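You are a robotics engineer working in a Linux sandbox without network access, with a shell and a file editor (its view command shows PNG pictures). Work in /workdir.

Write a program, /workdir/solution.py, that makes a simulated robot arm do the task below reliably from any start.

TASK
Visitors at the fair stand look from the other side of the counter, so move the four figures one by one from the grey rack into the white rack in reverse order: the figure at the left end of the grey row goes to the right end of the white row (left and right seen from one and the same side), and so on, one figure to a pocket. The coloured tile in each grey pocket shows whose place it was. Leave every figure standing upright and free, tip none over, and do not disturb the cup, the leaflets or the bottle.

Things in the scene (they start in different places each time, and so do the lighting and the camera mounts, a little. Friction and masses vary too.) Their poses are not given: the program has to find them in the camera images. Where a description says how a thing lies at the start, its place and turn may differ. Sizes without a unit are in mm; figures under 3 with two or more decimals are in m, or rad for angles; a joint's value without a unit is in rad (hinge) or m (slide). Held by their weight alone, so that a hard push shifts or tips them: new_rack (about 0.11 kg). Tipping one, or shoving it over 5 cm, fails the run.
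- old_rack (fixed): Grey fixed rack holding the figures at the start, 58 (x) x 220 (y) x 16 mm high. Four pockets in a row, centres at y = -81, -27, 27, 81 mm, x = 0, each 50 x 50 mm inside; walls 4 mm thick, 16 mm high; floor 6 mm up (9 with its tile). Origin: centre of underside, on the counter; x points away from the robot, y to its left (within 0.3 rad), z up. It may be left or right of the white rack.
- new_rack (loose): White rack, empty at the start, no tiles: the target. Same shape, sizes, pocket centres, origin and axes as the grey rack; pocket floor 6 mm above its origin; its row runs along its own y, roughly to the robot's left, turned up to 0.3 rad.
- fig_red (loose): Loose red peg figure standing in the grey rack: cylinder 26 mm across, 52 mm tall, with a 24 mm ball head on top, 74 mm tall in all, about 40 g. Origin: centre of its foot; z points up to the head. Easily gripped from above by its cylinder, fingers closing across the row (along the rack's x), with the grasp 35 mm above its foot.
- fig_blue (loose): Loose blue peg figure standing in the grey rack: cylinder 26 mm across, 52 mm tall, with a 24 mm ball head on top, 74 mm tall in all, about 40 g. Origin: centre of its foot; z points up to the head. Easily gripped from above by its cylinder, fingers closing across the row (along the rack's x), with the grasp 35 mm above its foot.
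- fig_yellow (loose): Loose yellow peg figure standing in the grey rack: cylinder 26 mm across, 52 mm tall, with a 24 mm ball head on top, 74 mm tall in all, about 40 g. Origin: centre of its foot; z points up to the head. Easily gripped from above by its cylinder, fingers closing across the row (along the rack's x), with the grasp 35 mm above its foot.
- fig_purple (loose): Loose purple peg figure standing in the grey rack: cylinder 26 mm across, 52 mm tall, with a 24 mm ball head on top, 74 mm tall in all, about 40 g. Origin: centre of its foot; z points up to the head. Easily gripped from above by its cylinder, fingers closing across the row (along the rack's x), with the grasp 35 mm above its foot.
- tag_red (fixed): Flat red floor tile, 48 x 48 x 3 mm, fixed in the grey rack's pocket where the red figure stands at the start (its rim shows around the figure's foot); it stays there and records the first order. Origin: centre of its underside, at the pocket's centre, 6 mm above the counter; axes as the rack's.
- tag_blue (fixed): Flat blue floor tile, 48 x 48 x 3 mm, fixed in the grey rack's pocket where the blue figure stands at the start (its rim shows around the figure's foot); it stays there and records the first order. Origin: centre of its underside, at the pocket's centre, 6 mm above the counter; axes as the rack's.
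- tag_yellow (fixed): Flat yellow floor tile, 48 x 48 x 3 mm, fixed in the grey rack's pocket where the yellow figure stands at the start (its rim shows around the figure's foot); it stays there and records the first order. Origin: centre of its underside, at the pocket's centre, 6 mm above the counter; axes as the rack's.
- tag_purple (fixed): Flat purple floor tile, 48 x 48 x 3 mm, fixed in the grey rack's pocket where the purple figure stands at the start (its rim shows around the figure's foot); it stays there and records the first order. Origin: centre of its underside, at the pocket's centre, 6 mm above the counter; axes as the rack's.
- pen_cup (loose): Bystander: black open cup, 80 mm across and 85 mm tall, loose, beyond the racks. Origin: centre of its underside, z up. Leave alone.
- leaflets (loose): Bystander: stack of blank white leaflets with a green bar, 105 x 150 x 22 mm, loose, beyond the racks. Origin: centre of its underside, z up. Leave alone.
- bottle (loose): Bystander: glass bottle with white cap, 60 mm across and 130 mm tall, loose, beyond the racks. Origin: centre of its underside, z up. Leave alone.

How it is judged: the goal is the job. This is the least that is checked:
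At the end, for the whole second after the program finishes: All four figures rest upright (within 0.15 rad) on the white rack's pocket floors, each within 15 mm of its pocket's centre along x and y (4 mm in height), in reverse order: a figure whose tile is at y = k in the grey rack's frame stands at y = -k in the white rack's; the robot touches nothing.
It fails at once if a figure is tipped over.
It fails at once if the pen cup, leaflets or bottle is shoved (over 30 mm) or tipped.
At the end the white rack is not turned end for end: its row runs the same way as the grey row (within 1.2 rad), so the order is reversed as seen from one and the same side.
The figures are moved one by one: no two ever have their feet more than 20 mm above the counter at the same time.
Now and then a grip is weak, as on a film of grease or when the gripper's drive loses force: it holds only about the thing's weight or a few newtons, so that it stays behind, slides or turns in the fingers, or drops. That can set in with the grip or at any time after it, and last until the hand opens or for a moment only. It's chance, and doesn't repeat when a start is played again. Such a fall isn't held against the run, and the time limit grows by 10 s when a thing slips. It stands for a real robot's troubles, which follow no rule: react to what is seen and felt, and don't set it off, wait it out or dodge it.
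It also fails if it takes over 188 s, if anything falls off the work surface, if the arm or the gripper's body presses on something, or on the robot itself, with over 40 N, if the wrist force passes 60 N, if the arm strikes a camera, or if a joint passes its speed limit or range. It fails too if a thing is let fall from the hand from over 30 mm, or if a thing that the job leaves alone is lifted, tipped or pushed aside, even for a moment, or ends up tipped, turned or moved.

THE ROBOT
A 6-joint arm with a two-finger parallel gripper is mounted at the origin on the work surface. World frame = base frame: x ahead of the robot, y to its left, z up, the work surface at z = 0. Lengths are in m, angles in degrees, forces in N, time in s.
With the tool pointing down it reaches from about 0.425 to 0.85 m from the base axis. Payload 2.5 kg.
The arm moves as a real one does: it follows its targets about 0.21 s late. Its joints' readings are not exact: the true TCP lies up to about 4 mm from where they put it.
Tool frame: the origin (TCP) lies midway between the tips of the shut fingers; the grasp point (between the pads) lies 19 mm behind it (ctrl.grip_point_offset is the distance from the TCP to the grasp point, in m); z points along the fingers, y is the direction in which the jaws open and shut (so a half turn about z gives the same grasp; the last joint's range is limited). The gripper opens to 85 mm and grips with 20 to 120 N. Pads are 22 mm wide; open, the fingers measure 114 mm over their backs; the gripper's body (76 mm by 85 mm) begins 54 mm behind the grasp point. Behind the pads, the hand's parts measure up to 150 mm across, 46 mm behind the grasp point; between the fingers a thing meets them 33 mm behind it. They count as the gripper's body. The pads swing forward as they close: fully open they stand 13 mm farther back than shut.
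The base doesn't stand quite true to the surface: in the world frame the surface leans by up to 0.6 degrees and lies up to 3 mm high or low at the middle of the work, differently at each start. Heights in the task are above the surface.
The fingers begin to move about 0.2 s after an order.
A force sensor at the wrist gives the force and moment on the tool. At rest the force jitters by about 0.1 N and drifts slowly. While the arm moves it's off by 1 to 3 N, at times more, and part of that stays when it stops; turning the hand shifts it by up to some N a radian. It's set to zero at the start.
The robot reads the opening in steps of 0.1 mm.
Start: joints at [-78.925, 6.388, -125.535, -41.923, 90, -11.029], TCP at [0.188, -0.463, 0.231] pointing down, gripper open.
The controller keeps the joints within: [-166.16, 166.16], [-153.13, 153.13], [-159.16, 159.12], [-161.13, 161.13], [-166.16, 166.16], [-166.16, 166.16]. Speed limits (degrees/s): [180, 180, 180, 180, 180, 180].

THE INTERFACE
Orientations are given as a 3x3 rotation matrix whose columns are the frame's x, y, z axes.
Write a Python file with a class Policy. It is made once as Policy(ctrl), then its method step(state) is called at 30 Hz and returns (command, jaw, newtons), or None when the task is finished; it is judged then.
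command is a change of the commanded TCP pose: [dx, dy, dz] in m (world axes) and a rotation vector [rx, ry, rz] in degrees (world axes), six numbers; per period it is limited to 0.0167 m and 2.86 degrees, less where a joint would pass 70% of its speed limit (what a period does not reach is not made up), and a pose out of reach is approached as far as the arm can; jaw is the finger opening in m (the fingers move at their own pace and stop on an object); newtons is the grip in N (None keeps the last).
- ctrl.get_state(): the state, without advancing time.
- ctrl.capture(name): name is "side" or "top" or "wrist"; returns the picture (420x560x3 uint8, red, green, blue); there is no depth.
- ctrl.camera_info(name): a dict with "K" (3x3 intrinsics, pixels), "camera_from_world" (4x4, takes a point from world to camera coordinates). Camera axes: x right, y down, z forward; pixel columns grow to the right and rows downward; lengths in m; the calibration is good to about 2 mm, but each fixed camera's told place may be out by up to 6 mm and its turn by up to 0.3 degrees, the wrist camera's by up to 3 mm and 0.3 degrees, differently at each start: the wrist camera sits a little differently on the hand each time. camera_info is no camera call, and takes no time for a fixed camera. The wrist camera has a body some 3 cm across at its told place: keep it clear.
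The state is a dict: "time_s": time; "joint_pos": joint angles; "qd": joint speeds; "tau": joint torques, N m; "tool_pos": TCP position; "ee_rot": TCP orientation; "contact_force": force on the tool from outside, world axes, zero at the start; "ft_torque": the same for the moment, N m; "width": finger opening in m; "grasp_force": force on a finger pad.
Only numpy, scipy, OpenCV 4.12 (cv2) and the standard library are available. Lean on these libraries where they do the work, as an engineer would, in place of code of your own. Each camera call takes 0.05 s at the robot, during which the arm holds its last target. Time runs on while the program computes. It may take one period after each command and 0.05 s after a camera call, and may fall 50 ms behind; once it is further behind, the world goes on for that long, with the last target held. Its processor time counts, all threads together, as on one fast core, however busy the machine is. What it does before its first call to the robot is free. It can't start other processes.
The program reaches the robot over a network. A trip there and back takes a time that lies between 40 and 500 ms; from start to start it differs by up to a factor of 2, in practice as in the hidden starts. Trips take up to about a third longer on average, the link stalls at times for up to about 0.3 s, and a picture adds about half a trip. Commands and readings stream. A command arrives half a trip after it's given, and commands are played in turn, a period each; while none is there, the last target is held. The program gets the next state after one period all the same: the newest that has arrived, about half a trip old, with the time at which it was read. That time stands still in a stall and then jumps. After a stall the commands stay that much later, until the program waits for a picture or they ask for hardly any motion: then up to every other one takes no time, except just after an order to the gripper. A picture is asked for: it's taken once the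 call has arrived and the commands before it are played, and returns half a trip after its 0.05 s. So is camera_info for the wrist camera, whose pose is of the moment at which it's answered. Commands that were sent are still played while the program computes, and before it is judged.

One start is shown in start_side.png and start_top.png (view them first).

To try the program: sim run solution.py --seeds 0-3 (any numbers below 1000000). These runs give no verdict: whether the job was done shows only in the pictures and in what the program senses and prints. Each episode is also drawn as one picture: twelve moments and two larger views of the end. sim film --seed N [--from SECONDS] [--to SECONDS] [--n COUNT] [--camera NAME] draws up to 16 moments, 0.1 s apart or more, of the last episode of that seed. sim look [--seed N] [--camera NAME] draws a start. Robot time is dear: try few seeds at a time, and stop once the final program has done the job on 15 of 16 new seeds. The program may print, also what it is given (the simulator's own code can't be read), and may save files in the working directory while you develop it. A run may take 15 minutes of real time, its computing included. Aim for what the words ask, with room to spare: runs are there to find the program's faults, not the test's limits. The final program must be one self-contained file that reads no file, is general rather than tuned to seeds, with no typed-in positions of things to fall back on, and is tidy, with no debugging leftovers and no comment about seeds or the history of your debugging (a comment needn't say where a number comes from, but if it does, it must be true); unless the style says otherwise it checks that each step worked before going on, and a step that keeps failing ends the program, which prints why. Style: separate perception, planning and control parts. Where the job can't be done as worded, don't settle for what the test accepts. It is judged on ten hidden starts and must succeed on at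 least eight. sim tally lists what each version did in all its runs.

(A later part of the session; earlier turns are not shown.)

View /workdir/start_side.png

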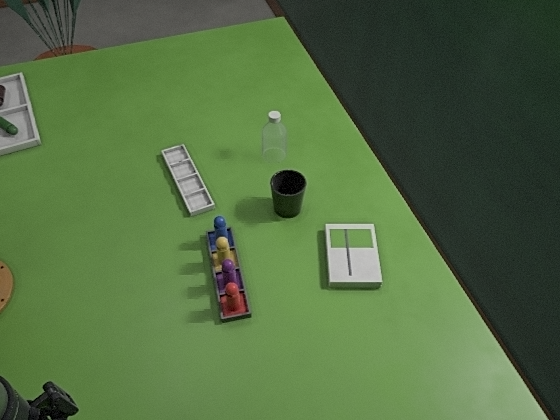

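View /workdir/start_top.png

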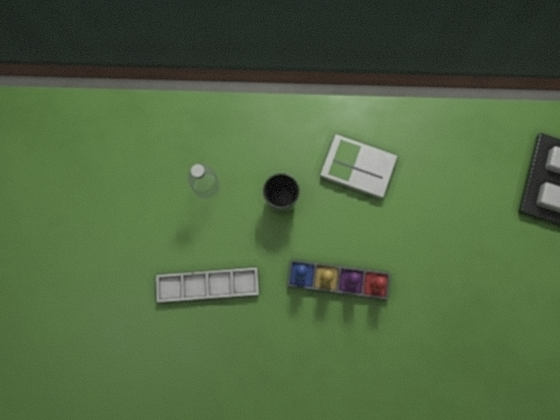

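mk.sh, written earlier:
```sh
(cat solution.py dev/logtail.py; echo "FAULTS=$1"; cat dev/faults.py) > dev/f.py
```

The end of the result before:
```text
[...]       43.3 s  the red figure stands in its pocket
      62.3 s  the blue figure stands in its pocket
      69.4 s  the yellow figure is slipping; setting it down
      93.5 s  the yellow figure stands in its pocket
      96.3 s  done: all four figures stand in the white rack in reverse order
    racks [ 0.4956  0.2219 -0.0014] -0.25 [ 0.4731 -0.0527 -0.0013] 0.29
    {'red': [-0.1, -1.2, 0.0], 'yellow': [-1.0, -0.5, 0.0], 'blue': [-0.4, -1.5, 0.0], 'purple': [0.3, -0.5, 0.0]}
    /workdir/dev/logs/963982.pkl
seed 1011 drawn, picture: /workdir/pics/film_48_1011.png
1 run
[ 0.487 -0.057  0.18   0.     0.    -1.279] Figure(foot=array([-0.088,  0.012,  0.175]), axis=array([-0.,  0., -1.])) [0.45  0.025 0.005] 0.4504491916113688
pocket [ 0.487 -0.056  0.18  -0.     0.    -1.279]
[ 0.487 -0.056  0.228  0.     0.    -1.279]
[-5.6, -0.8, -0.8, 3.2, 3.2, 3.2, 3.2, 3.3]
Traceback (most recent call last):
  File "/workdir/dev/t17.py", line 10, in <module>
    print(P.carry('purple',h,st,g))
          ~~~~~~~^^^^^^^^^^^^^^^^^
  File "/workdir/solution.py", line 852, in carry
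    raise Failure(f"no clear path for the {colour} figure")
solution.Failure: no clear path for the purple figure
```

```bash
cd /workdir && wc -l solution.py && grep -n "^class \|    def \|^def " solution.py && sed -n '/^class Arm/,$p' solution.py; cat dev/mk.sh
```

```text
1308 solution.py
33:class Failure(Exception):
37:def unit(v):
41:def angle_between(a, b):
45:def transform(frame, points):
50:class Slab:
58:    def axes(self):
62:    def to_world(self, local):
65:    def to_local(self, points):
68:    def pocket(self, index):
72:    def distance(self, points):
77:    def covers(self, points, margin=0.0):
83:class Figure:
88:    def at(self, height):
91:    def moved(self, frame):
95:    def tilt(self):
99:    def upright(self):
104:class Scene:
114:    def counter_height(self, points):
120:    def support_height(self, points):
127:    def target(self, colour):
131:    def is_home(self, colour):
147:def lookup(layer, pixels):
151:class View:
154:    def __init__(self, image, intrinsics, camera_from_world):
164:    def edges(self):
175:    def mask(self, colour):
182:    def project(self, points):
186:    def back_project(self, pixel, height):
190:    def sample(self, layer, points):
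194:    def plan_view(self, layer, height, border=cv2.BORDER_REPLICATE):
203:def map_points():
208:def map_disc(centre, radius):
212:def shape_contrast(plan, half_x, half_y=None, yaw=0.0, rim=0.012):
226:def slab_scores(plan, size, yaws):
230:def best_match(scores, allowed, minimum, name):
239:def counter_region(view):
247:def find_scene(view):
282:def find_pushed_rack(view, rack):
290:def fit_rack(view, rack):
315:        def misfit(p):
330:def read_order(view, rack):
339:def figure_outline(camera, feet, axes):
364:    def half_rim(centres, bulge, outward):
383:def tile_pixels(view, colour, scene):
391:def fit_figure(views, colour, scene, make_poses, bounds, population=15):
404:    def cost(parameters):
428:def find_standing(views, colour, near, scene, reach):
430:    def make_poses(p):
439:def find_fallen(views, colour, near, scene):
443:    def propped(p):
448:    def lying(p):
451:    def best_fit(make_poses, more_bounds):
467:def find_again(view, colour, figure, scene):
473:    def make_poses(p):
482:def find_held(view, colour, tool, expected, scene, by_body):
493:    def poses(shift, turn, swing):
497:    def slid(p):
500:    def turned(p):
515:def find_colour(view, colour, scene, region):
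555:def tool_rotation(poses):
561:def tool_frame(pose):
567:def make_pose(position, rotation):
573:def shifted(pose, offset):
577:def at_height(pose, height):
581:def backed_off(pose, distance=STANDOFF):
585:def along(path, step=0.008):
592:def bowed(start, goal):
601:def arm_links(positions, rotations):
620:def hand_spheres(opening, eye):
637:def cylinder_distance(points, base, radius, height):
643:def first_clear(candidates, clearance):
655:class Planner:
656:    def __init__(self, scene, eye, grip_point_offset):
661:    def clearance(self, poses, opening, handled=None, held=None):
689:    def viewpoint(self, point, yaw, height):
697:    def transit(self, start, goal, opening):
709:    def retreat(self, pose, opening, colour):
715:    def grasp(self, colour):
747:        def clearance(option):
764:    def free_spots(self, point):
777:    def set_down(self, colour, held, spots, heading):
786:        def poses():
794:        def clearance(pose):
802:    def pocket_pose(self, colour, held):
808:    def destination(self, colour, held, start):
818:    def lifted(self, pose, held):
824:    def carry(self, colour, held, start, goal):
833:        def beside(pose):
838:        def length(path):
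871:class Arm:
872:    def __init__(self, ctrl):
884:    def time(self):
888:    def force(self):
892:    def frame(self):
895:    def measured_pose(self):
898:    def wrist_view(self):
903:    def fixed_view(self, name):
908:    def change(start, end):
912:    def stream(self, path, speed, stop):
931:    def settle(self, tolerance=0.001, stop=lambda: False):
951:    def move(self, path, speed, tolerance=0.001):
955:        def bumped():
958:        def stop():
970:    def rest(self):
976:    def relieve(self):
980:    def feel_down(self, goal, overrun):
988:        def touched():
1009:    def open(self, opening):
1017:    def grip(self):
1027:    def same_width(self):
1030:    def slipping(self):
1044:class Policy:
1045:    def __init__(self, ctrl):
1051:    def step(self, state):
1061:    def say(self, text):
1064:    def run(self, grip_point_offset):
1079:    def waiting(self):
1086:    def go(self, pose, opening, tolerance=0.001):
1093:    def measure_rack(self, rack):
1103:    def survey(self):
1120:    def check_white_rack(self):
1131:    def locate(self, colour):
1154:    def transfer(self, colour):
1175:    def pick(self, colour):
1204:    def let_go(self, colour, opening):
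1208:    def look_in_hand(self, colour, held):
1227:    def deliver(self, colour, held):
1260:    def lower(self, colour, held, goal):
1276:    def straighten(self, colour, held):
1293:    def rescue(self, colour, held, spots):
class Arm:
    def __init__(self, ctrl):
        self.ctrl = ctrl
        self.state = ctrl.get_state()
        self.pose = self.measured_pose()       # as commanded
        self.jaw = FULL_OPENING
        self.grip_width = None
        info = ctrl.camera_info("wrist")
        self.intrinsics = np.array(info["K"])
        self.state = ctrl.get_state()
        self.camera_from_tool = np.array(info["camera_from_world"]) @ self.frame

    @property
    def time(self):
        return self.state["time_s"]

    @property
    def force(self):
        return np.array(self.state["contact_force"])

    @property
    def frame(self):
        return tool_frame(self.measured_pose())

    def measured_pose(self):
        return make_pose(self.state["tool_pos"], np.array(self.state["ee_rot"]))

    def wrist_view(self):
        image = self.ctrl.capture("wrist")
        self.state = self.ctrl.get_state()
        return View(image, self.intrinsics, self.camera_from_tool @ np.linalg.inv(self.frame))

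    def fixed_view(self, name):
        info = self.ctrl.camera_info(name)
        return View(self.ctrl.capture(name), np.array(info["K"]), np.array(info["camera_from_world"]))

    @staticmethod
    def change(start, end):
        turn = tool_rotation(end) * tool_rotation(start).inv()
        return np.append(end[:3] - start[:3], turn.as_rotvec(degrees=True))

    def stream(self, path, speed, stop):
        """Command a path with rounded corners; returns False if `stop` cut it short."""
        path = np.array([self.pose, *path])
        legs = np.diff(path, axis=0)
        durations = np.max([np.linalg.norm(legs[:, :3], axis=1) / speed,
                            np.linalg.norm(legs[:, 3:5], axis=1) / TILT_SPEED,
                            np.abs(legs[:, 5]) / YAW_SPEED], axis=0)
        times = np.append(0, np.cumsum(durations + 1e-6))
        ramp = int(RATE * min(0.1 + speed, 0.35))
        ticks = np.arange(1 - ramp, times[-1] * RATE + ramp) / RATE
        poses = np.column_stack([np.convolve(np.interp(ticks, times, column), np.ones(ramp) / ramp, "valid")
                                 for column in path.T])
        for pose in poses:
            if stop():
                return False
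            command, self.pose = self.change(self.pose, pose), pose
            yield command
        return True

    def settle(self, tolerance=0.001, stop=lambda: False):
        """Wait until the arm is at the commanded pose; returns False if it was stopped short.

        An offset that persists is made up for, unless the hand is pressing on something.
        """
        for _ in range(3):
            began = self.time
            while self.time < began + LONGEST_DELAY or np.abs(self.state["qd"]).max() > 1.0:
                error = self.change(self.measured_pose(), self.pose)
                if np.linalg.norm(error[:3]) < tolerance and np.linalg.norm(error[3:]) < 200 * tolerance:
                    return True
                if stop():
                    return False
                yield STILL
            if np.linalg.norm(self.force) > 2 * TOUCH_NEWTONS:
                return False
            for _ in range(8):
                yield error / 8
        raise Failure("the arm does not reach its commanded pose")

    def move(self, path, speed, tolerance=0.001):
        """Follow a path through free space; returns False if a held figure slipped or caught on the way."""
        rest = self.force

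        def bumped():
            return np.linalg.norm(self.force - rest) > BUMP_NEWTONS

        def stop():
            return bumped() or self.slipping()

        arrived = (yield from self.stream(path, speed, stop)) and (yield from self.settle(tolerance, stop))
        if bumped():
            yield from self.relieve()
            if self.jaw > 0:
                raise Failure("the hand ran into something")
        if not arrived:
            yield from self.rest()
        return arrived

    def rest(self):
        """Wait until every command has been played and the arm stands still."""
        began = self.time
        while self.time < began + 0.7 or (np.abs(self.state["qd"]).max() > 1.0 and self.time < began + 2):
            yield STILL

    def relieve(self):
        """Take back what was commanded beyond the place at which the hand was stopped."""
        yield from self.stream([self.measured_pose()], APPROACH_SPEED / 2, lambda: False)

    def feel_down(self, goal, overrun):
        """Go down to a pose and at most `overrun` below it; returns whether something was touched.

        The arm is never commanded far beyond where it has been seen to be free,
        which bounds the force however late the readings come.
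        """
        rest = self.force[2]

        def touched():
            return self.force[2] - rest > TOUCH_NEWTONS

        height = self.pose[2] - goal[2]
        stages = [(level, speed) for level, speed in ((0.028, APPROACH_SPEED), (0.014, LOWER_SPEED),
                                                      (0.004, LOWER_SPEED)) if level < height - 0.002]
        stages += [(-depth, CREEP_SPEED) for depth in np.arange(0, overrun + 1e-6, 0.002) if -depth < height]
        for level, speed in stages:
            yield from self.stream([shifted(goal, UP * level)], speed, touched)
            began = self.time
            while (not touched() and self.state["tool_pos"][2] > self.pose[2] + speed * 0.1
                   and self.time < began + LONGEST_DELAY):
                yield STILL
            if touched():
                for _ in range(4):
                    yield STILL
                if touched():
                    yield from self.relieve()
                    return True
        return False

    def open(self, opening):
        self.jaw, self.grip_width = opening, None
        began = self.time
        while abs(self.state["width"] - opening) > 0.002:
            if self.time > began + 4:
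                raise Failure("the gripper does not open")
            yield STILL

    def grip(self):
        """Close the fingers; returns whether they are pressing on a figure's body."""
        self.jaw = 0.0
        began, firm = self.time, 0
        while firm < 5 and self.time < began + 2.2:
            firm = firm + 1 if self.state["grasp_force"] > 0.8 * GRIP_NEWTONS else 0
            yield STILL
        self.grip_width = self.state["width"]
        return firm == 5 and abs(self.grip_width - HELD_OPENING) < 0.004

    def same_width(self):
        return abs(self.state["width"] - self.grip_width) < 0.001

    def slipping(self):
        """Whether a grip has lost its force or its width since the fingers closed."""
        return self.grip_width is not None and not (self.same_width()
                                                    and self.state["grasp_force"] > 0.5 * GRIP_NEWTONS)


# ----------------------------------------------------------------------------
# The job
# ----------------------------------------------------------------------------

SURVEY_HEIGHT = 0.18
MOST_TRIES = 6


class Policy:
    def __init__(self, ctrl):
        self.arm = Arm(ctrl)
        self.parked = self.arm.pose
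        self.scene = self.planner = None
        self.job = self.run(ctrl.grip_point_offset)

    def step(self, state):
        self.arm.state = state
        try:
            return next(self.job), self.arm.jaw, GRIP_NEWTONS
        except StopIteration:
            self.say("done: all four figures stand in the white rack in reverse order")
        except Failure as failure:
            self.say(f"giving up: {failure}")
        return None

    def say(self, text):
        print(f"{self.arm.time:6.1f} s  {text}")

    def run(self, grip_point_offset):
        self.scene = scene = find_scene(self.arm.fixed_view("top"))
        eye = np.linalg.inv(self.arm.camera_from_tool)[:3, 3]
        self.planner = Planner(scene, eye, grip_point_offset)
        yield from self.survey()
        tries = dict.fromkeys(scene.homes, 0)
        while waiting := self.waiting():
            colour = waiting[0]
            tries[colour] += 1
            if tries[colour] > MOST_TRIES:
                raise Failure(f"the {colour} figure is not in its pocket after {MOST_TRIES} tries")
            yield from self.transfer(colour)
            if not self.waiting():
                yield from self.check_white_rack()

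    def waiting(self):
        """Figures still to be moved: strays first, then along the grey row."""
        scene = self.scene
        return sorted((colour for colour in scene.homes if not scene.is_home(colour)),
                      key=lambda c: (scene.figures[c].upright and bool(scene.grey.covers(scene.figures[c].foot)),
                                     scene.homes[c]))

    def go(self, pose, opening, tolerance=0.001):
        """Take the empty hand to a pose."""
        self.arm.jaw = min(opening, self.arm.jaw)
        path = self.planner.transit(self.arm.pose, pose, self.arm.jaw)
        yield from self.arm.move(path[1:], TRAVEL_SPEED, tolerance)
        yield from self.arm.open(opening)

    def measure_rack(self, rack):
        """Look at a rack from above; returns its pose and the picture."""
        for height in SURVEY_HEIGHT + np.array([0, 0.04, 0.08]):
            yield from self.go(self.planner.viewpoint(rack.origin, rack.yaw, height), FULL_OPENING)
            view = self.arm.wrist_view()
            if measured := fit_rack(view, rack):
                return measured, view
            rack = find_pushed_rack(view, rack)
        raise Failure("cannot make out a rack's outline with the wrist camera")

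    def survey(self):
        """Measure both racks and read the order of the figures."""
        scene = self.scene
        rough = (scene.white.origin + scene.grey.origin) / 2
        scene.white, _ = yield from self.measure_rack(scene.white)
        scene.grey, view = yield from self.measure_rack(scene.grey)
        top_camera_error = (scene.white.origin + scene.grey.origin) / 2 - rough
        for origin in (scene.cup, scene.bottle, scene.leaflets.origin):
            origin += top_camera_error
        scene.homes = read_order(view, scene.grey)
        if scene.homes is None:
            raise Failure("cannot read the order of the colours in the grey rack")
        for colour, index in scene.homes.items():
            pocket = scene.grey.pocket(index)
            scene.figures[colour] = find_standing([view], colour, pocket, scene, 0.011) or Figure(pocket, UP)
        self.say("grey row, right to left: " + ", ".join(sorted(scene.homes, key=scene.homes.get)))

    def check_white_rack(self):
        """Measure the white rack anew, and the figures that should be standing in it."""
        scene = self.scene
        placed = [colour for colour in scene.homes if scene.is_home(colour)]
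        scene.white, view = yield from self.measure_rack(scene.white)
        for colour in placed:
            if figure := find_standing([view], colour, scene.target(colour), scene, 0.013):
                scene.figures[colour] = figure
            else:
                yield from self.locate(colour)

    def locate(self, colour):
        """Find a figure that is not where it was thought to be, standing or fallen."""
        scene = self.scene
        near = scene.figures.pop(colour).at(0.03)
        for attempt in range(3):
            if attempt == 1:
                yield from self.go(self.parked, FULL_OPENING, tolerance=0.01)
                top = self.arm.fixed_view("top")
                seen = find_colour(top, colour, scene, counter_region(top))
                near = scene.grey.pocket(scene.homes[colour]) if seen is None else seen
            views = []
            for offset in (0.035, -0.035):
                yield from self.go(self.planner.viewpoint(near + [0, offset, 0], 0, 0.16), FULL_OPENING)
                views.append(self.arm.wrist_view())
                seen = find_colour(views[-1], colour, scene, map_disc(near, 0.2))
                near = near if seen is None else seen
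            figure = find_standing(views, colour, near, scene, 0.04) or find_fallen(views, colour, near, scene)
            if figure:
                scene.figures[colour] = figure
                self.say(f"found the {colour} figure " + ("standing" if figure.upright else "fallen over"))
                return
        raise Failure(f"cannot find the {colour} figure")

    def transfer(self, colour):
        """One try at moving a figure; its pose in the scene is up to date afterwards."""
        arm, scene = self.arm, self.scene
        held = yield from self.pick(colour)
        if held is None:
            return
        as_planned = yield from self.deliver(colour, held)
        yield from self.let_go(colour, WORK_OPENING)
        foot = scene.figures[colour].foot
        if np.linalg.norm(arm.pose[3:5]) > 0.3:
            yield from self.go(self.planner.viewpoint(foot, 0, 0.15), WORK_OPENING)
        figure = find_standing([arm.wrist_view()], colour, foot, scene, 0.014)
        if figure:
            scene.figures[colour] = figure
        else:
            yield from self.locate(colour)
        if not (as_planned and figure) and not scene.grey.covers(scene.figures[colour].foot):
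            yield from self.check_white_rack()
        if scene.is_home(colour):
            self.say(f"the {colour} figure stands in its pocket")

    def pick(self, colour):
        """Grip a figure; returns its pose in the tool frame, or None if that failed."""
        arm, scene = self.arm, self.scene
        pose, opening = self.planner.grasp(colour)
        yield from self.go(backed_off(pose), opening)
        figure = find_again(arm.wrist_view(), colour, scene.figures[colour], scene)
        if figure is None:
            self.say(f"the {colour} figure is not where it was")
            yield from self.locate(colour)
            return None
        pose = shifted(pose, figure.foot - scene.figures[colour].foot)
        scene.figures[colour] = figure
        if self.planner.clearance(pose, opening, colour) < LEAST_CLEARANCE / 2:
            self.say(f"the {colour} figure has shifted; planning the grasp again")
            return None
        if figure.upright:
            yield from arm.move([backed_off(pose), pose], APPROACH_SPEED)
        else:
            above = shifted(pose, UP * 0.005)
            yield from arm.move([backed_off(above), above], APPROACH_SPEED)
            if (yield from arm.feel_down(pose, 0)):
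                yield from arm.move([shifted(arm.pose, UP * 0.003)], APPROACH_SPEED)
        held = figure.moved(np.linalg.inv(tool_frame(arm.pose)))
        if (yield from arm.grip()):
            return held
        self.say(f"no firm grip on the {colour} figure")
        yield from self.let_go(colour, opening)
        return None

    def let_go(self, colour, opening):
        yield from self.arm.open(opening)
        yield from self.arm.move([self.planner.retreat(self.arm.pose, opening, colour)], 1.5 * APPROACH_SPEED)

    def look_in_hand(self, colour, held):
        """The held figure's pose now (None if it is gone) and whether it is held securely."""
        arm = self.arm
        view = arm.wrist_view()
        self.scene.figures[colour] = held.moved(arm.frame)
        if arm.state["width"] < 0.015:
            return None, False
        seen = None
        if held.axis[0] > HEAD_HIDDEN:
            seen = find_held(view, colour, arm.frame, held, self.scene, arm.same_width())
        if seen is None:
            self.say(f"cannot make out the {colour} figure in the hand; going by feel")
            return held, not arm.slipping()
        shift = (seen.foot - held.foot) * [1, 0, 1]
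        if np.linalg.norm(shift) < 0.005 and angle_between(seen.axis, held.axis) < 0.07:
            return Figure(held.foot + [0, seen.foot[1] - held.foot[1], 0], held.axis), not arm.slipping()
        self.scene.figures[colour] = seen.moved(arm.frame)
        return seen, False

    def deliver(self, colour, held):
        """Carry the held figure to its pocket and lower it; returns whether all went as planned.

        The figure is looked at after the lift, above the pocket, and whenever the grip changes.
        """
        arm, planner = self.arm, self.planner
        fallen = not self.scene.figures[colour].upright
        yield from arm.move([planner.lifted(arm.pose, held)], APPROACH_SPEED, tolerance=0.004)
        held, secure = self.look_in_hand(colour, held)
        if fallen and held is not None:      # it is bound to shift as the fingers close
            secure = not arm.slipping()
        goal = planner.destination(colour, held, arm.pose) if secure else None
        for _ in range(MOST_TRIES):
            if not secure:
                break
            path = planner.carry(colour, held, arm.pose, planner.lifted(goal, held))
            arrived = yield from arm.move(path[1:], CARRY_SPEED, tolerance=0.002)
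            held, secure = self.look_in_hand(colour, held)
            if arrived and secure:
                return (yield from self.lower(colour, held, goal))
        if held is None:
            self.say(f"the {colour} figure has dropped")
            return False
        figure = self.scene.figures[colour]
        grounded = figure.foot[2] < self.scene.support_height(figure.foot) + 0.003
        if grounded and figure.tilt < 0.9:
            self.say(f"the {colour} figure has slid down; standing it where it is")
            yield from self.straighten(colour, held)
        else:
            self.say(f"the {colour} figure is slipping; setting it down")
            yield from self.rescue(colour, held, planner.free_spots(figure.foot))
        return False

    def lower(self, colour, held, goal):
        """Lower the held figure into place; returns whether its support was felt where expected."""
        arm, scene = self.arm, self.scene
        touched = yield from arm.feel_down(goal, 0.006)
        scene.figures[colour] = held.moved(tool_frame(goal))
        if touched and arm.pose[2] > goal[2] + 0.006:
            held, unmoved = self.look_in_hand(colour, held)
            if unmoved:
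                self.say(f"something is in the way of the {colour} figure; standing it aside")
                yield from arm.move([self.planner.lifted(arm.pose, held)], APPROACH_SPEED)
                scene.figures[colour] = held.moved(arm.frame)
                spots = self.planner.free_spots(scene.figures[colour].foot)
                yield from self.rescue(colour, held, spots[~scene.white.covers(spots, 0.03)])
            return False
        return touched

    def straighten(self, colour, held):
        """Stand up a figure whose foot has come down on its support, without dragging the foot."""
        arm, scene = self.arm, self.scene
        figure = scene.figures[colour]
        foot = np.append(figure.foot[:2], min(figure.foot[2], scene.support_height(figure.foot)))
        by_head = held.at(HEAD_HEIGHT)[2] > -0.022
        if figure.upright or by_head:
            goal = shifted(arm.pose, foot + HEAD_HEIGHT * UP - figure.at(HEAD_HEIGHT))
        else:
            goal = self.planner.set_down(colour, held, [foot], arm.pose[5])
        arm.grip_width = None
        if goal is not None:
            yield from arm.move([at_height(goal, max(goal[2], arm.pose[2]))], APPROACH_SPEED / 2, tolerance=0.003)
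            if arm.force[2] < TOUCH_NEWTONS:
                yield from arm.feel_down(goal, 0.002)
        scene.figures[colour] = Figure(foot, UP)

    def rescue(self, colour, held, spots):
        """Stand the held figure on the nearest of these spots, so that it can be gripped afresh."""
        arm, scene = self.arm, self.scene
        arm.grip_width = None
        goal = self.planner.set_down(colour, held, spots[:12], arm.pose[5])
        if goal is None:
            raise Failure(f"no room to set the {colour} figure down")
        standing = held.moved(tool_frame(goal))
        if scene.figures[colour].tilt > 0.9:
            start, end = (self.planner.lifted(pose, held) for pose in (arm.pose, goal))
            path = self.planner.carry(colour, held, start, end)
        else:
            path = [shifted(goal, UP * max(scene.figures[colour].foot[2] - standing.foot[2], 0.002))]
        yield from arm.move(path, APPROACH_SPEED)
        yield from arm.feel_down(goal, 0.004)
        scene.figures[colour] = standing
(cat solution.py dev/logtail.py; echo "FAULTS=$1"; cat dev/faults.py) > dev/f.py
```

```bash
cd /workdir && sed -n 530,870p solution.py; cat dev/faults.py; cat dev/logtail.py
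```

```text
    return np.append(MAP_CORNER + centres[1 + areas.argmax()][::-1] * MAP_STEP, height)


# ----------------------------------------------------------------------------
# Planning
#
# A tool pose is six numbers: the TCP's position, a tilt (the x and y of a
# rotation vector) and a yaw. With no tilt the tool points straight down and
# the yaw is the heading of its x axis.
# ----------------------------------------------------------------------------

SHOULDER_HEIGHT, UPPER_ARM, FOREARM = 0.3138, 0.354, 0.3016
WRIST_OFFSET, WRIST_LINK, TOOL_LENGTH = 0.0957, 0.227, 0.2328
NEAREST_REACH = 0.425     # with the tool pointing down
BASE_RADIUS = 0.165       # the fourth joint stays farther than this from the base axis
HELD_OPENING, WORK_OPENING, WIDE_OPENING, FULL_OPENING = 0.026, 0.046, 0.060, 0.085
CARRY_HEIGHT = 0.054      # of the foot: clears the rack walls even if the body slides to the fingertips
GRASP_HEIGHT = 0.042      # above the centre of mass, and keeps the head clear of the linkage
HEAD_HIDDEN = -0.4        # leaning this far along the tool's x, the head is behind the fingers
STANDOFF = 0.078          # straight run of the tool into and out of a grasp
# Room wanted between the robot and each kind of thing. Clearances are in these units.
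ROOM_COUNTER, ROOM_FIGURE, ROOM_BYSTANDER, ROOM_BASE = 0.0025, 0.009, 0.016, 0.02
LEAST_CLEARANCE = 0.35


def tool_rotation(poses):
    poses = np.asarray(poses)
    tilt = Rotation.from_rotvec(poses[..., 3:6] * [1, 1, 0])
    return tilt * Rotation.from_rotvec(poses[..., 5:] * UP) * Rotation.from_rotvec([np.pi, 0, 0])


def tool_frame(pose):
    frame = np.eye(4)
    frame[:3, :3], frame[:3, 3] = tool_rotation(pose).as_matrix(), pose[:3]
    return frame


def make_pose(position, rotation):
    tilt = unit(np.cross(-UP, rotation[:, 2])) * angle_between(-UP, rotation[:, 2])
    heading = Rotation.from_rotvec(-tilt).apply(rotation[:, 0])
    return np.array([*position, tilt[0], tilt[1], np.arctan2(heading[1], heading[0])])


def shifted(pose, offset):
    return pose + np.append(offset, [0, 0, 0])


def at_height(pose, height):
    return shifted(pose, UP * (height - pose[2]))


def backed_off(pose, distance=STANDOFF):
    return shifted(pose, -distance * tool_frame(pose)[:3, 2])


def along(path, step=0.008):
    """Closely spaced poses along a path of straight legs."""
    legs = [np.linspace(a, b, 2 + int(np.linalg.norm((b - a) * [1, 1, 1, 0.15, 0.15, 0.07]) / step))
            for a, b in zip(path, path[1:])]
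    return np.concatenate(legs)


def bowed(start, goal):
    """A path that swings round the robot's base instead of cutting the corner."""
    poses = np.linspace(start, goal, 5)
    radii = np.linspace(np.hypot(*start[:2]), np.hypot(*goal[:2]), len(poses))
    radii[1:-1] = np.maximum(radii[1:-1], NEAREST_REACH + 0.03)
    poses[:, :2] = unit(poses[:, :2]) * radii[:, None]
    return list(poses)


def arm_links(positions, rotations):
    """Wrist centres, fourth-joint centres and the room left by the joints' ranges and the base."""
    pointing = rotations[..., 2]
    wrist = positions - TOOL_LENGTH * pointing
    spread = np.maximum(np.hypot(wrist[:, 0], wrist[:, 1]), WRIST_OFFSET)
    swing = np.arctan2(wrist[:, 1], wrist[:, 0]) - np.arcsin(WRIST_OFFSET / spread)
    outward = np.column_stack([np.cos(swing), np.sin(swing), 0 * swing])
    link = unit(np.cross(pointing, np.cross(UP, outward)))
    joint4 = wrist - WRIST_LINK * link
    radial, rise = (joint4 * outward).sum(axis=1), joint4[:, 2] - SHOULDER_HEIGHT
    span = np.hypot(radial, rise)
    elbow = np.arccos(np.clip((span ** 2 + FOREARM ** 2 - UPPER_ARM ** 2) / (2 * span * FOREARM), -1, 1))
    bend = np.arctan2((link * outward).sum(axis=1), link[:, 2]) - np.arctan2(radial, rise) - elbow
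    tool_x = rotations[..., 0]
    roll = np.arctan2(-(tool_x * np.cross(link, pointing)).sum(axis=1), (tool_x * link).sum(axis=1))
    in_range = (abs(roll) < np.radians(158)) & (abs(bend) < np.radians(130)) & (span > 0.14) & (span < 0.63)
    return wrist, joint4, np.where(in_range, (radial - BASE_RADIUS) / ROOM_BASE, -1.0)


def hand_spheres(opening, eye):
    """The hand and its camera as spheres (x, y, z, radius) in the tool frame."""
    half = opening / 2
    tip = np.sqrt(0.0575 ** 2 - (half - 0.0055) ** 2) - 0.0572
    knuckle = (half + 0.026, tip - 0.051)
    bars = [((half + 0.004, tip - 0.004), (half + 0.004, tip - 0.034), (-0.007, 0, 0.007), 0.004),
            ((half + 0.0075, tip - 0.024), knuckle, (-0.006, 0.006), 0.0075),
            (knuckle, (0.062, -0.102), (-0.005, 0.005), 0.008),
            ((half + 0.008, tip - 0.045), (0.013, -0.102), (-0.013, 0.013), 0.007)]
    spheres = [[x, side * y, z, radius] for start, end, xs, radius in bars
               for (y, z), x, side in product(np.linspace(start, end, 5), xs, (-1, 1))]
    spheres += [[0.028 * np.cos(turn), 0.033 * np.sin(turn), z, 0.012]
                for turn, z in product(np.arange(12) * np.pi / 6, (-0.084, -0.104))]
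    spheres += [[0, 0, -0.125, 0.046], [0, 0, -0.16, 0.048], [0, 0, -0.195, 0.055], [*eye, 0.028]]
    return np.array(spheres)


def cylinder_distance(points, base, radius, height):
    out = np.linalg.norm((points - base)[..., :2], axis=-1) - radius
    over = points[..., 2] - base[2] - height
    return np.hypot(np.maximum(out, 0), np.maximum(over, 0)) + np.minimum(np.maximum(out, over), 0)


def first_clear(candidates, clearance):
    """The first candidate with all the room wanted, else the roomiest usable one, else None."""
    best, best_room = None, LEAST_CLEARANCE
    for candidate in candidates:
        room = clearance(candidate)
        if room >= 1:
            return candidate
        if room > best_room + 0.05:
            best, best_room = candidate, room
    return best


class Planner:
    def __init__(self, scene, eye, grip_point_offset):
        self.scene = scene
        self.eye = eye
        self.grip_point_offset = grip_point_offset

    def clearance(self, poses, opening, handled=None, held=None):
        """Least room over these poses; `handled` is the figure that the hand may touch."""
        scene, poses = self.scene, np.atleast_2d(poses)
        positions, rotations = poses[:, :3], tool_rotation(poses).as_matrix()
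        wrist, joint4, arm_room = arm_links(positions, rotations)
        if arm_room.min() < 0:
            return -1.0
        spheres = hand_spheres(opening, self.eye)
        if held is not None:
            spheres = np.vstack([spheres, [[*held.at(h), BODY_RADIUS] for h in (0.009, 0.025, 0.04, HEAD_HEIGHT)]])
        points = positions[:, None] + spheres[:, :3] @ rotations.transpose(0, 2, 1)
        points = np.concatenate([points, np.linspace(wrist, joint4, 4, axis=1)], axis=1)
        radii = np.append(spheres[:, 3], [0.07, 0.07, 0.07, 0.09])

        gaps = [(points[..., 2] - scene.counter_height(points), ROOM_COUNTER),
                (scene.grey.distance(points), ROOM_COUNTER),
                (scene.white.distance(points), ROOM_COUNTER),
                (scene.leaflets.distance(points), ROOM_BYSTANDER),
                (cylinder_distance(points, scene.cup, CUP_RADIUS, CUP_HEIGHT), ROOM_BYSTANDER),
                (cylinder_distance(points, scene.bottle, BOTTLE_RADIUS, BOTTLE_SHOULDER), ROOM_BYSTANDER),
                (cylinder_distance(points, scene.bottle, CAP_RADIUS, BOTTLE_HEIGHT), ROOM_BYSTANDER)]
        for colour, figure in scene.figures.items():
            if colour != handled:
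                heights = np.clip((points - figure.foot) @ figure.axis, 0.009, HEAD_HEIGHT)
                nearest = figure.foot + heights[..., None] * figure.axis
                gaps.append((np.linalg.norm(points - nearest, axis=-1) - BODY_RADIUS, ROOM_FIGURE))
        return min(arm_room.min(), *((gap - radii).min() / room for gap, room in gaps))

    def viewpoint(self, point, yaw, height):
        """A pose from which the wrist camera sees a point, and a row through it, clear of the fingers."""
        pose = np.array([point[0], point[1], height, 0, 0, yaw - np.pi / 2])
        aim = np.array([self.eye[0] - 0.076, self.eye[1] - 0.011, 0])
        pose = shifted(pose, -tool_rotation(pose).apply(aim))
        outward = unit(pose[:3] * [1, 1, 0])
        return shifted(pose, outward * max(0, NEAREST_REACH - pose[:3] @ outward))

    def transit(self, start, goal, opening):
        """A path for the empty hand: straight if that is clear, else over the top."""
        paths = [[start, goal], bowed(start, goal)]
        for height in (0.12, 0.16, 0.22):
            ends = [at_height(pose, max(height, pose[2])) for pose in (start, goal)]
            paths += [[start, *ends, goal], [start, *bowed(*ends), goal]]
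        at_ends = np.clip(self.clearance([start, goal], opening), 0.1, 1)
        path = first_clear(paths, lambda p: self.clearance(along(p, 0.015), opening) / at_ends)
        if path is None:
            raise Failure("no clear path for the hand")
        return path

    def retreat(self, pose, opening, colour):
        """Where the open hand withdraws to: back along its fingers, or else straight up."""
        ends = [backed_off(pose), shifted(pose, UP * STANDOFF)]
        end = first_clear(ends, lambda end: self.clearance(np.linspace(pose, end, 5)[1:], opening, colour))
        return ends[1] if end is None else end

    def grasp(self, colour):
        """Tool pose and opening to grip a figure.

        Best is across the row, or level for a fallen figure; with the tool leaning little,
        both now and once the figure is upright; and with the head in the camera's sight.
        The grip on a standing figure must also allow it to be put into its pocket: one
        close to the base can be reached only with the tool leaning.
        """
        figure = self.scene.figures[colour]
        if figure.upright:
            rack = self.scene.white if self.scene.white.covers(figure.foot) else self.scene.grey
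            square, places, openings = -rack.axes[:, 0], [(0.0, 0.0)], [WORK_OPENING]
        else:
            square, openings = unit(np.cross(figure.axis, UP)), [WIDE_OPENING, WORK_OPENING]
            places = list(product((0.0, -0.01, 0.008), (0.0, 0.004, 0.008, 0.0105)))
        options = []
        for turn, lean in product(np.radians(np.arange(-180, 180, 15)), np.radians(np.arange(-75, 76, 15))):
            jaws = Rotation.from_rotvec(figure.axis * turn).apply(square)
            pointing = Rotation.from_rotvec(jaws * lean).apply(-figure.axis)
            tilt = angle_between(pointing, -UP)
            if tilt > np.radians(35 if figure.upright else 62) or abs(jaws[2]) > 0.55:
                continue
            rotation = np.column_stack([np.cross(jaws, pointing), jaws, pointing])
            pose = make_pose(figure.at(GRASP_HEIGHT - 0.008 * abs(lean)) + self.grip_point_offset * pointing, rotation)
            cost = 2 * max(tilt, abs(lean)) + abs(np.sin(turn)) + 0.2 * abs(pose[5] + np.pi / 2)
            cost += 1.0 * (rotation[:, 0] @ figure.axis < HEAD_HIDDEN)
            options += [(cost + 30 * abs(slide) + 20 * lift - 5 * opening,
                         shifted(pose, slide * figure.axis + lift * UP), opening, lean)
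                        for (slide, lift), opening in product(places, openings)]

        at_pocket = {}

        def clearance(option):
            _, pose, opening, lean = option
            room = self.clearance(pose, HELD_OPENING, colour)
            if room >= LEAST_CLEARANCE and figure.upright:
                if lean not in at_pocket:
                    goal = self.pocket_pose(colour, figure.moved(np.linalg.inv(tool_frame(pose))))
                    at_pocket[lean] = 0 if goal is None else self.clearance(goal, WORK_OPENING, colour)
                room = min(room, at_pocket[lean])
            if room < LEAST_CLEARANCE:
                return room
            return min(room, self.clearance(along([backed_off(pose), pose], 0.012), opening, colour))

        option = first_clear(sorted(options, key=lambda option: option[0]), clearance)
        if option is None:
            raise Failure(f"no room to grip the {colour} figure and put it down again")
        return option[1:3]

    def free_spots(self, point):
        """Level places for a foot near a point, nearest first: free pockets and bare counter."""
        scene = self.scene
        offsets = np.array([[x, y, 0] for x, y in product(np.arange(-6, 7) * 0.02, repeat=2)])
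        spots = point + offsets
        spots = spots[~(scene.grey.covers(spots, 0.015) | scene.white.covers(spots, 0.015)
                        | scene.leaflets.covers(spots, 0.04))]
        for rack, index in product((scene.grey, scene.white), range(len(POCKET_Y))):
            inside = np.clip((point - rack.pocket(index)) @ rack.axes, -0.009, 0.009)
            spots = np.vstack([spots, rack.pocket(index) + rack.axes @ inside])
        spots[:, 2] = scene.support_height(spots)
        return spots[np.argsort(np.linalg.norm((spots - point)[:, :2], axis=1))]

    def set_down(self, colour, held, spots, heading):
        """The tool pose that stands the held figure upright on the first spot with room, or None.

        Poses with the yaw `heading` are tried first.
        """
        lean = np.arctan2(held.axis[0], -held.axis[2])
        level = Rotation.from_rotvec([0, lean, 0])
        turns = sorted(np.radians(np.arange(-165, 180, 15)), key=abs)

        def poses():
            for spot in spots:
                if all(np.linalg.norm((figure.at(0.03) - spot)[:2]) > 0.035
                       for other, figure in self.scene.figures.items() if other != colour):
                    for turn in turns:
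                        rotation = tool_rotation([0, 0, 0, 0, 0, heading + turn]) * level
                        yield make_pose(spot - rotation.apply(held.foot), rotation.as_matrix())

        def clearance(pose):
            room = self.clearance(pose, WORK_OPENING, colour)
            if room < LEAST_CLEARANCE:
                return room
            return min(room, self.clearance(along([pose, backed_off(pose)], 0.012), WORK_OPENING, colour))

        return first_clear(poses(), clearance)

    def pocket_pose(self, colour, held):
        """The tool pose that stands a figure in its pocket; None if the grip hides it or leaves no room."""
        if held.axis[0] < HEAD_HIDDEN:
            return None
        return self.set_down(colour, held, [self.scene.target(colour)], self.scene.white.yaw - np.pi / 2)

    def destination(self, colour, held, start):
        """The pocket pose or, failing that, one on a free spot where the figure can be gripped afresh."""
        scene, goal = self.scene, self.pocket_pose(colour, held)
        if goal is None:
            spots = self.free_spots(scene.figures[colour].foot)
            goal = self.set_down(colour, held, spots[~scene.white.covers(spots, 0.03)][::4], start[5])
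        if goal is None:
            raise Failure(f"no room to set the {colour} figure down")
        return goal

    def lifted(self, pose, held):
        """The pose raised until the held figure is at carrying height."""
        figure = held.moved(tool_frame(pose))
        lowest = min(figure.foot[2], figure.at(HEAD_HEIGHT)[2]) - BODY_RADIUS * np.sin(figure.tilt)
        return shifted(pose, UP * (self.scene.counter_height(figure.foot) + CARRY_HEIGHT - lowest))

    def carry(self, colour, held, start, goal):
        """A path between two poses at carrying height.

        It goes round the other figures, so that one that slips has not far to fall
        and lands on none of them; it goes over the top only if there is no way round.
        """
        scene = self.scene
        racks = (scene.grey, scene.white)

        def beside(pose):
            foot = held.moved(tool_frame(pose)).foot
            return [shifted(pose, rack.axes[:, 0] * side) for rack in racks if rack.covers(foot)
                    for side in (-0.065, 0.065)] or [pose]

        def length(path):
            return np.linalg.norm(np.diff(np.array(path)[:, :3], axis=0), axis=1).sum()

        corners = [rack.to_world([x, y, 0])[:2] for rack, x, y in product(racks, (-0.07, 0.07), (-0.13, 0.13))]
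        paths = []
        for out, entry in product(beside(start), beside(goal)):
            paths.append([start, out, entry, goal])
            paths += [[start, out, np.append(corner, (out + entry)[2:] / 2), entry, goal] for corner in corners]
        paths = sorted(paths, key=length)[:20]
        paths += [[start, *bowed(shifted(start, UP * rise), shifted(goal, UP * rise)), goal]
                  for rise in (0.0, 0.05, 0.1)]
        at_ends = np.clip(self.clearance([start, goal], HELD_OPENING, colour, held), 0.1, 1)
        path = first_clear(paths, lambda p: self.clearance(along(p, 0.012), HELD_OPENING, colour, held) / at_ends)
        if path is None:
            raise Failure(f"no clear path for the {colour} figure")
        return path


# ----------------------------------------------------------------------------
# Control
#
# Methods that take time are generators of one command per period.
# ----------------------------------------------------------------------------

RATE = 30
STILL = np.zeros(6)
TRAVEL_SPEED, CARRY_SPEED, APPROACH_SPEED = 0.30, 0.16, 0.08
LOWER_SPEED, CREEP_SPEED = 0.025, 0.008
TILT_SPEED, YAW_SPEED = np.radians(35), np.radians(65)
GRIP_NEWTONS, TOUCH_NEWTONS, BUMP_NEWTONS = 24, 2.5, 15
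LONGEST_DELAY = 1.3       # s from a command to the reading that shows its effect



# test-only fault injection: FAULTS maps the n-th pick to a fault
_n=dict(pick=0,moves=0,t0=None,kind=None,armed=False)
_pick=Policy.pick
def pick(self,colour):
    _n['pick']+=1; _n['kind']=FAULTS.get(_n['pick']); _n['moves']=0; _n['t0']=None; _n['armed']=False
    h=yield from _pick(self,colour); _n['armed']=True
    if h is not None and _n['kind'] and _n['kind'][0]=='turn':
        r=Rotation.from_rotvec([0,_n['kind'][1],0]); c=h.at(.04); h=Figure(c+r.apply(h.foot-c),r.apply(h.axis))
    return h
Policy.pick=pick
_mv=Arm.move
def move(self,*a,**k):
    if _n['armed']:
        _n['moves']+=1; k_=_n['kind']
        if k_ and k_[0]=='open' and _n['moves']==k_[1]: _n['t0']=self.time+k_[2]
    return (yield from _mv(self,*a,**k))
Arm.move=move
_s2=Policy.step
def step(self,st):
    r=_s2(self,st)
    if r and _n['t0'] and self.arm.jaw==0 and _n['t0']<st['time_s']<_n['t0']+_n['kind'][3]:
        return r[0],_n['kind'][4],r[2]
    return r
Policy.step=step
_dl=Policy.deliver
def deliver(self,colour,held):
    k=_n['kind']
    if not(k and k[0]=='tip'): return (yield from _dl(self,colour,held))
    arm,P,sc=self.arm,self.planner,self.scene
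    yield from arm.move([P.lifted(arm.pose,held)],.08,.004)
    spot={'grey':sc.grey.pocket(sc.homes[colour]),'white':sc.target(colour),'mid':(sc.grey.origin+sc.white.origin)/2+[k[3],0,0]}[k[1]].copy()
    spot[2]=sc.support_height(spot)
    g=P.set_down(colour,held,[spot],-np.pi/2)
    yield from arm.move(P.carry(colour,held,arm.pose,P.lifted(g,held))[1:],.2,.004)
    r=Rotation.from_rotvec(np.cross(UP,[np.cos(k[2]),np.sin(k[2]),0])*.5)*tool_rotation(g)
    p=make_pose(spot+UP*.009-r.apply(held.foot),r.as_matrix())
    assert arm_links(p[None,:3],tool_rotation(p[None]).as_matrix())[2][0]>.5
    yield from arm.move([p],.08); sc.figures[colour]=Figure(spot,UP); self.say('TEST: tipping '+colour)
    return False
Policy.deliver=deliver

import pickle, os, time as _t
np.set_printoptions(precision=4, suppress=True, linewidth=160)
_L=dict(views=[],states=[],fits=[])
_vi=View.__init__
def _init(self,image,K,T):
    _vi(self,image,K,T); self.idx=len(_L['views']); _L['views'].append((image,K,T))
View.__init__=_init
_ff=fit_figure
def fit_figure(views,colour,sc,mp,b,*a,**k):
    f,s=_ff(views,colour,sc,mp,b,*a,**k); _L['fits'].append((_L['states'][-1][0]['time_s'],[v.idx for v in views],colour,mp.__qualname__.split('.')[0]+'.'+mp.__name__,f.foot,f.axis,s)); return f,s
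_st=Policy.step
def _step(self,state):
    _L['states'].append((dict(state),self.arm.pose.copy(),self.arm.jaw))
    try: r=_st(self,state)
    except Exception:
        import traceback; print(traceback.format_exc()); r=None
    if r is None:
        sc=self.scene
        if sc and sc.homes:
            print('racks',sc.grey.origin,round(sc.grey.yaw,2),sc.white.origin,round(sc.white.yaw,2))
            print({c:((f.foot-sc.target(c))@sc.white.axes*1000).round(1).tolist() for c,f in sc.figures.items()})
        _L['scene']=repr(sc)
        n='/workdir/dev/logs/%d.pkl'%(abs(hash(_L['views'][0][0].tobytes()))%10**6); print(n); pickle.dump(_L,open(n,'wb'))
    return r
Policy.step=_step
```

```bash
cd /workdir && cat >> dev/faults.py <<'EOF'
_s3=Policy.step
def step3(self,st):
    k=_n['kind']
    if k and k[0]=='blip' and _n['armed'] and _n['moves']>=k[1]:
        if _n['t0'] is None: _n['tb']=_n.get('tb') or st['time_s']+k[2]
        if _n['tb']<=st['time_s']<_n['tb']+k[3]: st=dict(st,grasp_force=2.0)
    else: _n['tb']=None
    return _s3(self,st)
Policy.step=step3
EOF
sh dev/mk.sh "{1:('blip',1,0.0,0.3,0)}"; sim run dev/f.py --seeds 1011
python3 - <<'EOF'
s=open('solution.py').read()
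old=s[s.index("        yield from arm.move([planner.lifted(arm.pose, held)], APPROACH_SPEED, tolerance=0.004)\n"):s.index("        if held is None:\n            self.say(f\"the {colour} figure has dropped\")")]
new='''        for _ in range(MOST_TRIES):
            arrived = yield from arm.move([planner.lifted(arm.pose, held)], APPROACH_SPEED, tolerance=0.004)
            held, secure = self.look_in_hand(colour, held)
            if fallen and held is not None:      # it is bound to shift as the fingers close
                secure = not arm.slipping()
            if arrived or not secure:
                break
        secure = secure and arrived
        goal = planner.destination(colour, held, arm.pose) if secure else None
        for _ in range(MOST_TRIES):
            if not secure:
                break
            path = planner.carry(colour, held, arm.pose, planner.lifted(goal, held))
            arrived = yield from arm.move(path[1:], CARRY_SPEED, tolerance=0.002)
            held, secure = self.look_in_hand(colour, held)
            if arrived and secure:
                return (yield from self.lower(colour, held, goal))
'''
s=s.replace(old,new); open('solution.py','w').write(s)
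EOF
diff dev/v18.py solution.py
sh dev/mk.sh "{1:('blip',1,0.0,0.3,0),2:('blip',2,0.3,0.3,0),3:('blip',1,0.4,0.3,0)}"; sim run dev/f.py --seeds 1011
```

```text
seed 1011: ran (94.08 s, 3.31 s of it while the program computed)
  peaks (forces smoothed over 0.04 s; joint_speed as a share of its limit): {'wrist_N': 18.9, 'joint_speed': 0.46}
  printed:
       8.4 s  grey row, right to left: purple, red, blue, yellow
      14.6 s  the purple figure has slid down; standing it where it is
      34.2 s  the purple figure stands in its pocket
      50.8 s  the red figure stands in its pocket
      69.7 s  the blue figure stands in its pocket
      89.6 s  the yellow figure stands in its pocket
      92.4 s  done: all four figures stand in the white rack in reverse order
    racks [ 0.4957  0.2218 -0.0013] -0.25 [ 0.4731 -0.0528 -0.0009] 0.29
    {'red': [0.8, -2.1, 0.0], 'yellow': [-1.0, -0.7, 0.0], 'blue': [-0.2, -1.4, 0.0], 'purple': [0.3, -0.6, 0.0]}
    /workdir/dev/logs/566299.pkl
seed 1011 drawn, picture: /workdir/pics/film_49_1011.png
1 run
1234,1237c1234,1241
<         yield from arm.move([planner.lifted(arm.pose, held)], APPROACH_SPEED, tolerance=0.004)
<         held, secure = self.look_in_hand(colour, held)
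<         if fallen and held is not None:      # it is bound to shift as the fingers close
<             secure = not arm.slipping()
---
>         for _ in range(MOST_TRIES):
>             arrived = yield from arm.move([planner.lifted(arm.pose, held)], APPROACH_SPEED, tolerance=0.004)
>             held, secure = self.look_in_hand(colour, held)
>             if fallen and held is not None:      # it is bound to shift as the fingers close
>                 secure = not arm.slipping()
>             if arrived or not secure:
>                 break
>         secure = secure and arrived
seed 1011: ran (90.61 s, 3.49 s of it while the program computed)
  peaks (forces smoothed over 0.04 s; joint_speed as a share of its limit): {'wrist_N': 11.23, 'joint_speed': 0.46}
  printed:
       8.4 s  grey row, right to left: purple, red, blue, yellow
      27.0 s  the purple figure stands in its pocket
      45.9 s  the red figure stands in its pocket
      66.2 s  the blue figure stands in its pocket
      86.1 s  the yellow figure stands in its pocket
      88.9 s  done: all four figures stand in the white rack in reverse order
    racks [ 0.4957  0.2219 -0.0015] -0.25 [ 0.4731 -0.0527 -0.0011] 0.29
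    {'red': [-0.1, -1.1, 0.0], 'yellow': [-1.0, -0.7, 0.0], 'blue': [-0.4, -1.5, 0.0], 'purple': [0.3, -0.6, 0.0]}
    /workdir/dev/logs/800853.pkl
seed 1011 drawn, picture: /workdir/pics/film_50_1011.png
1 run
```

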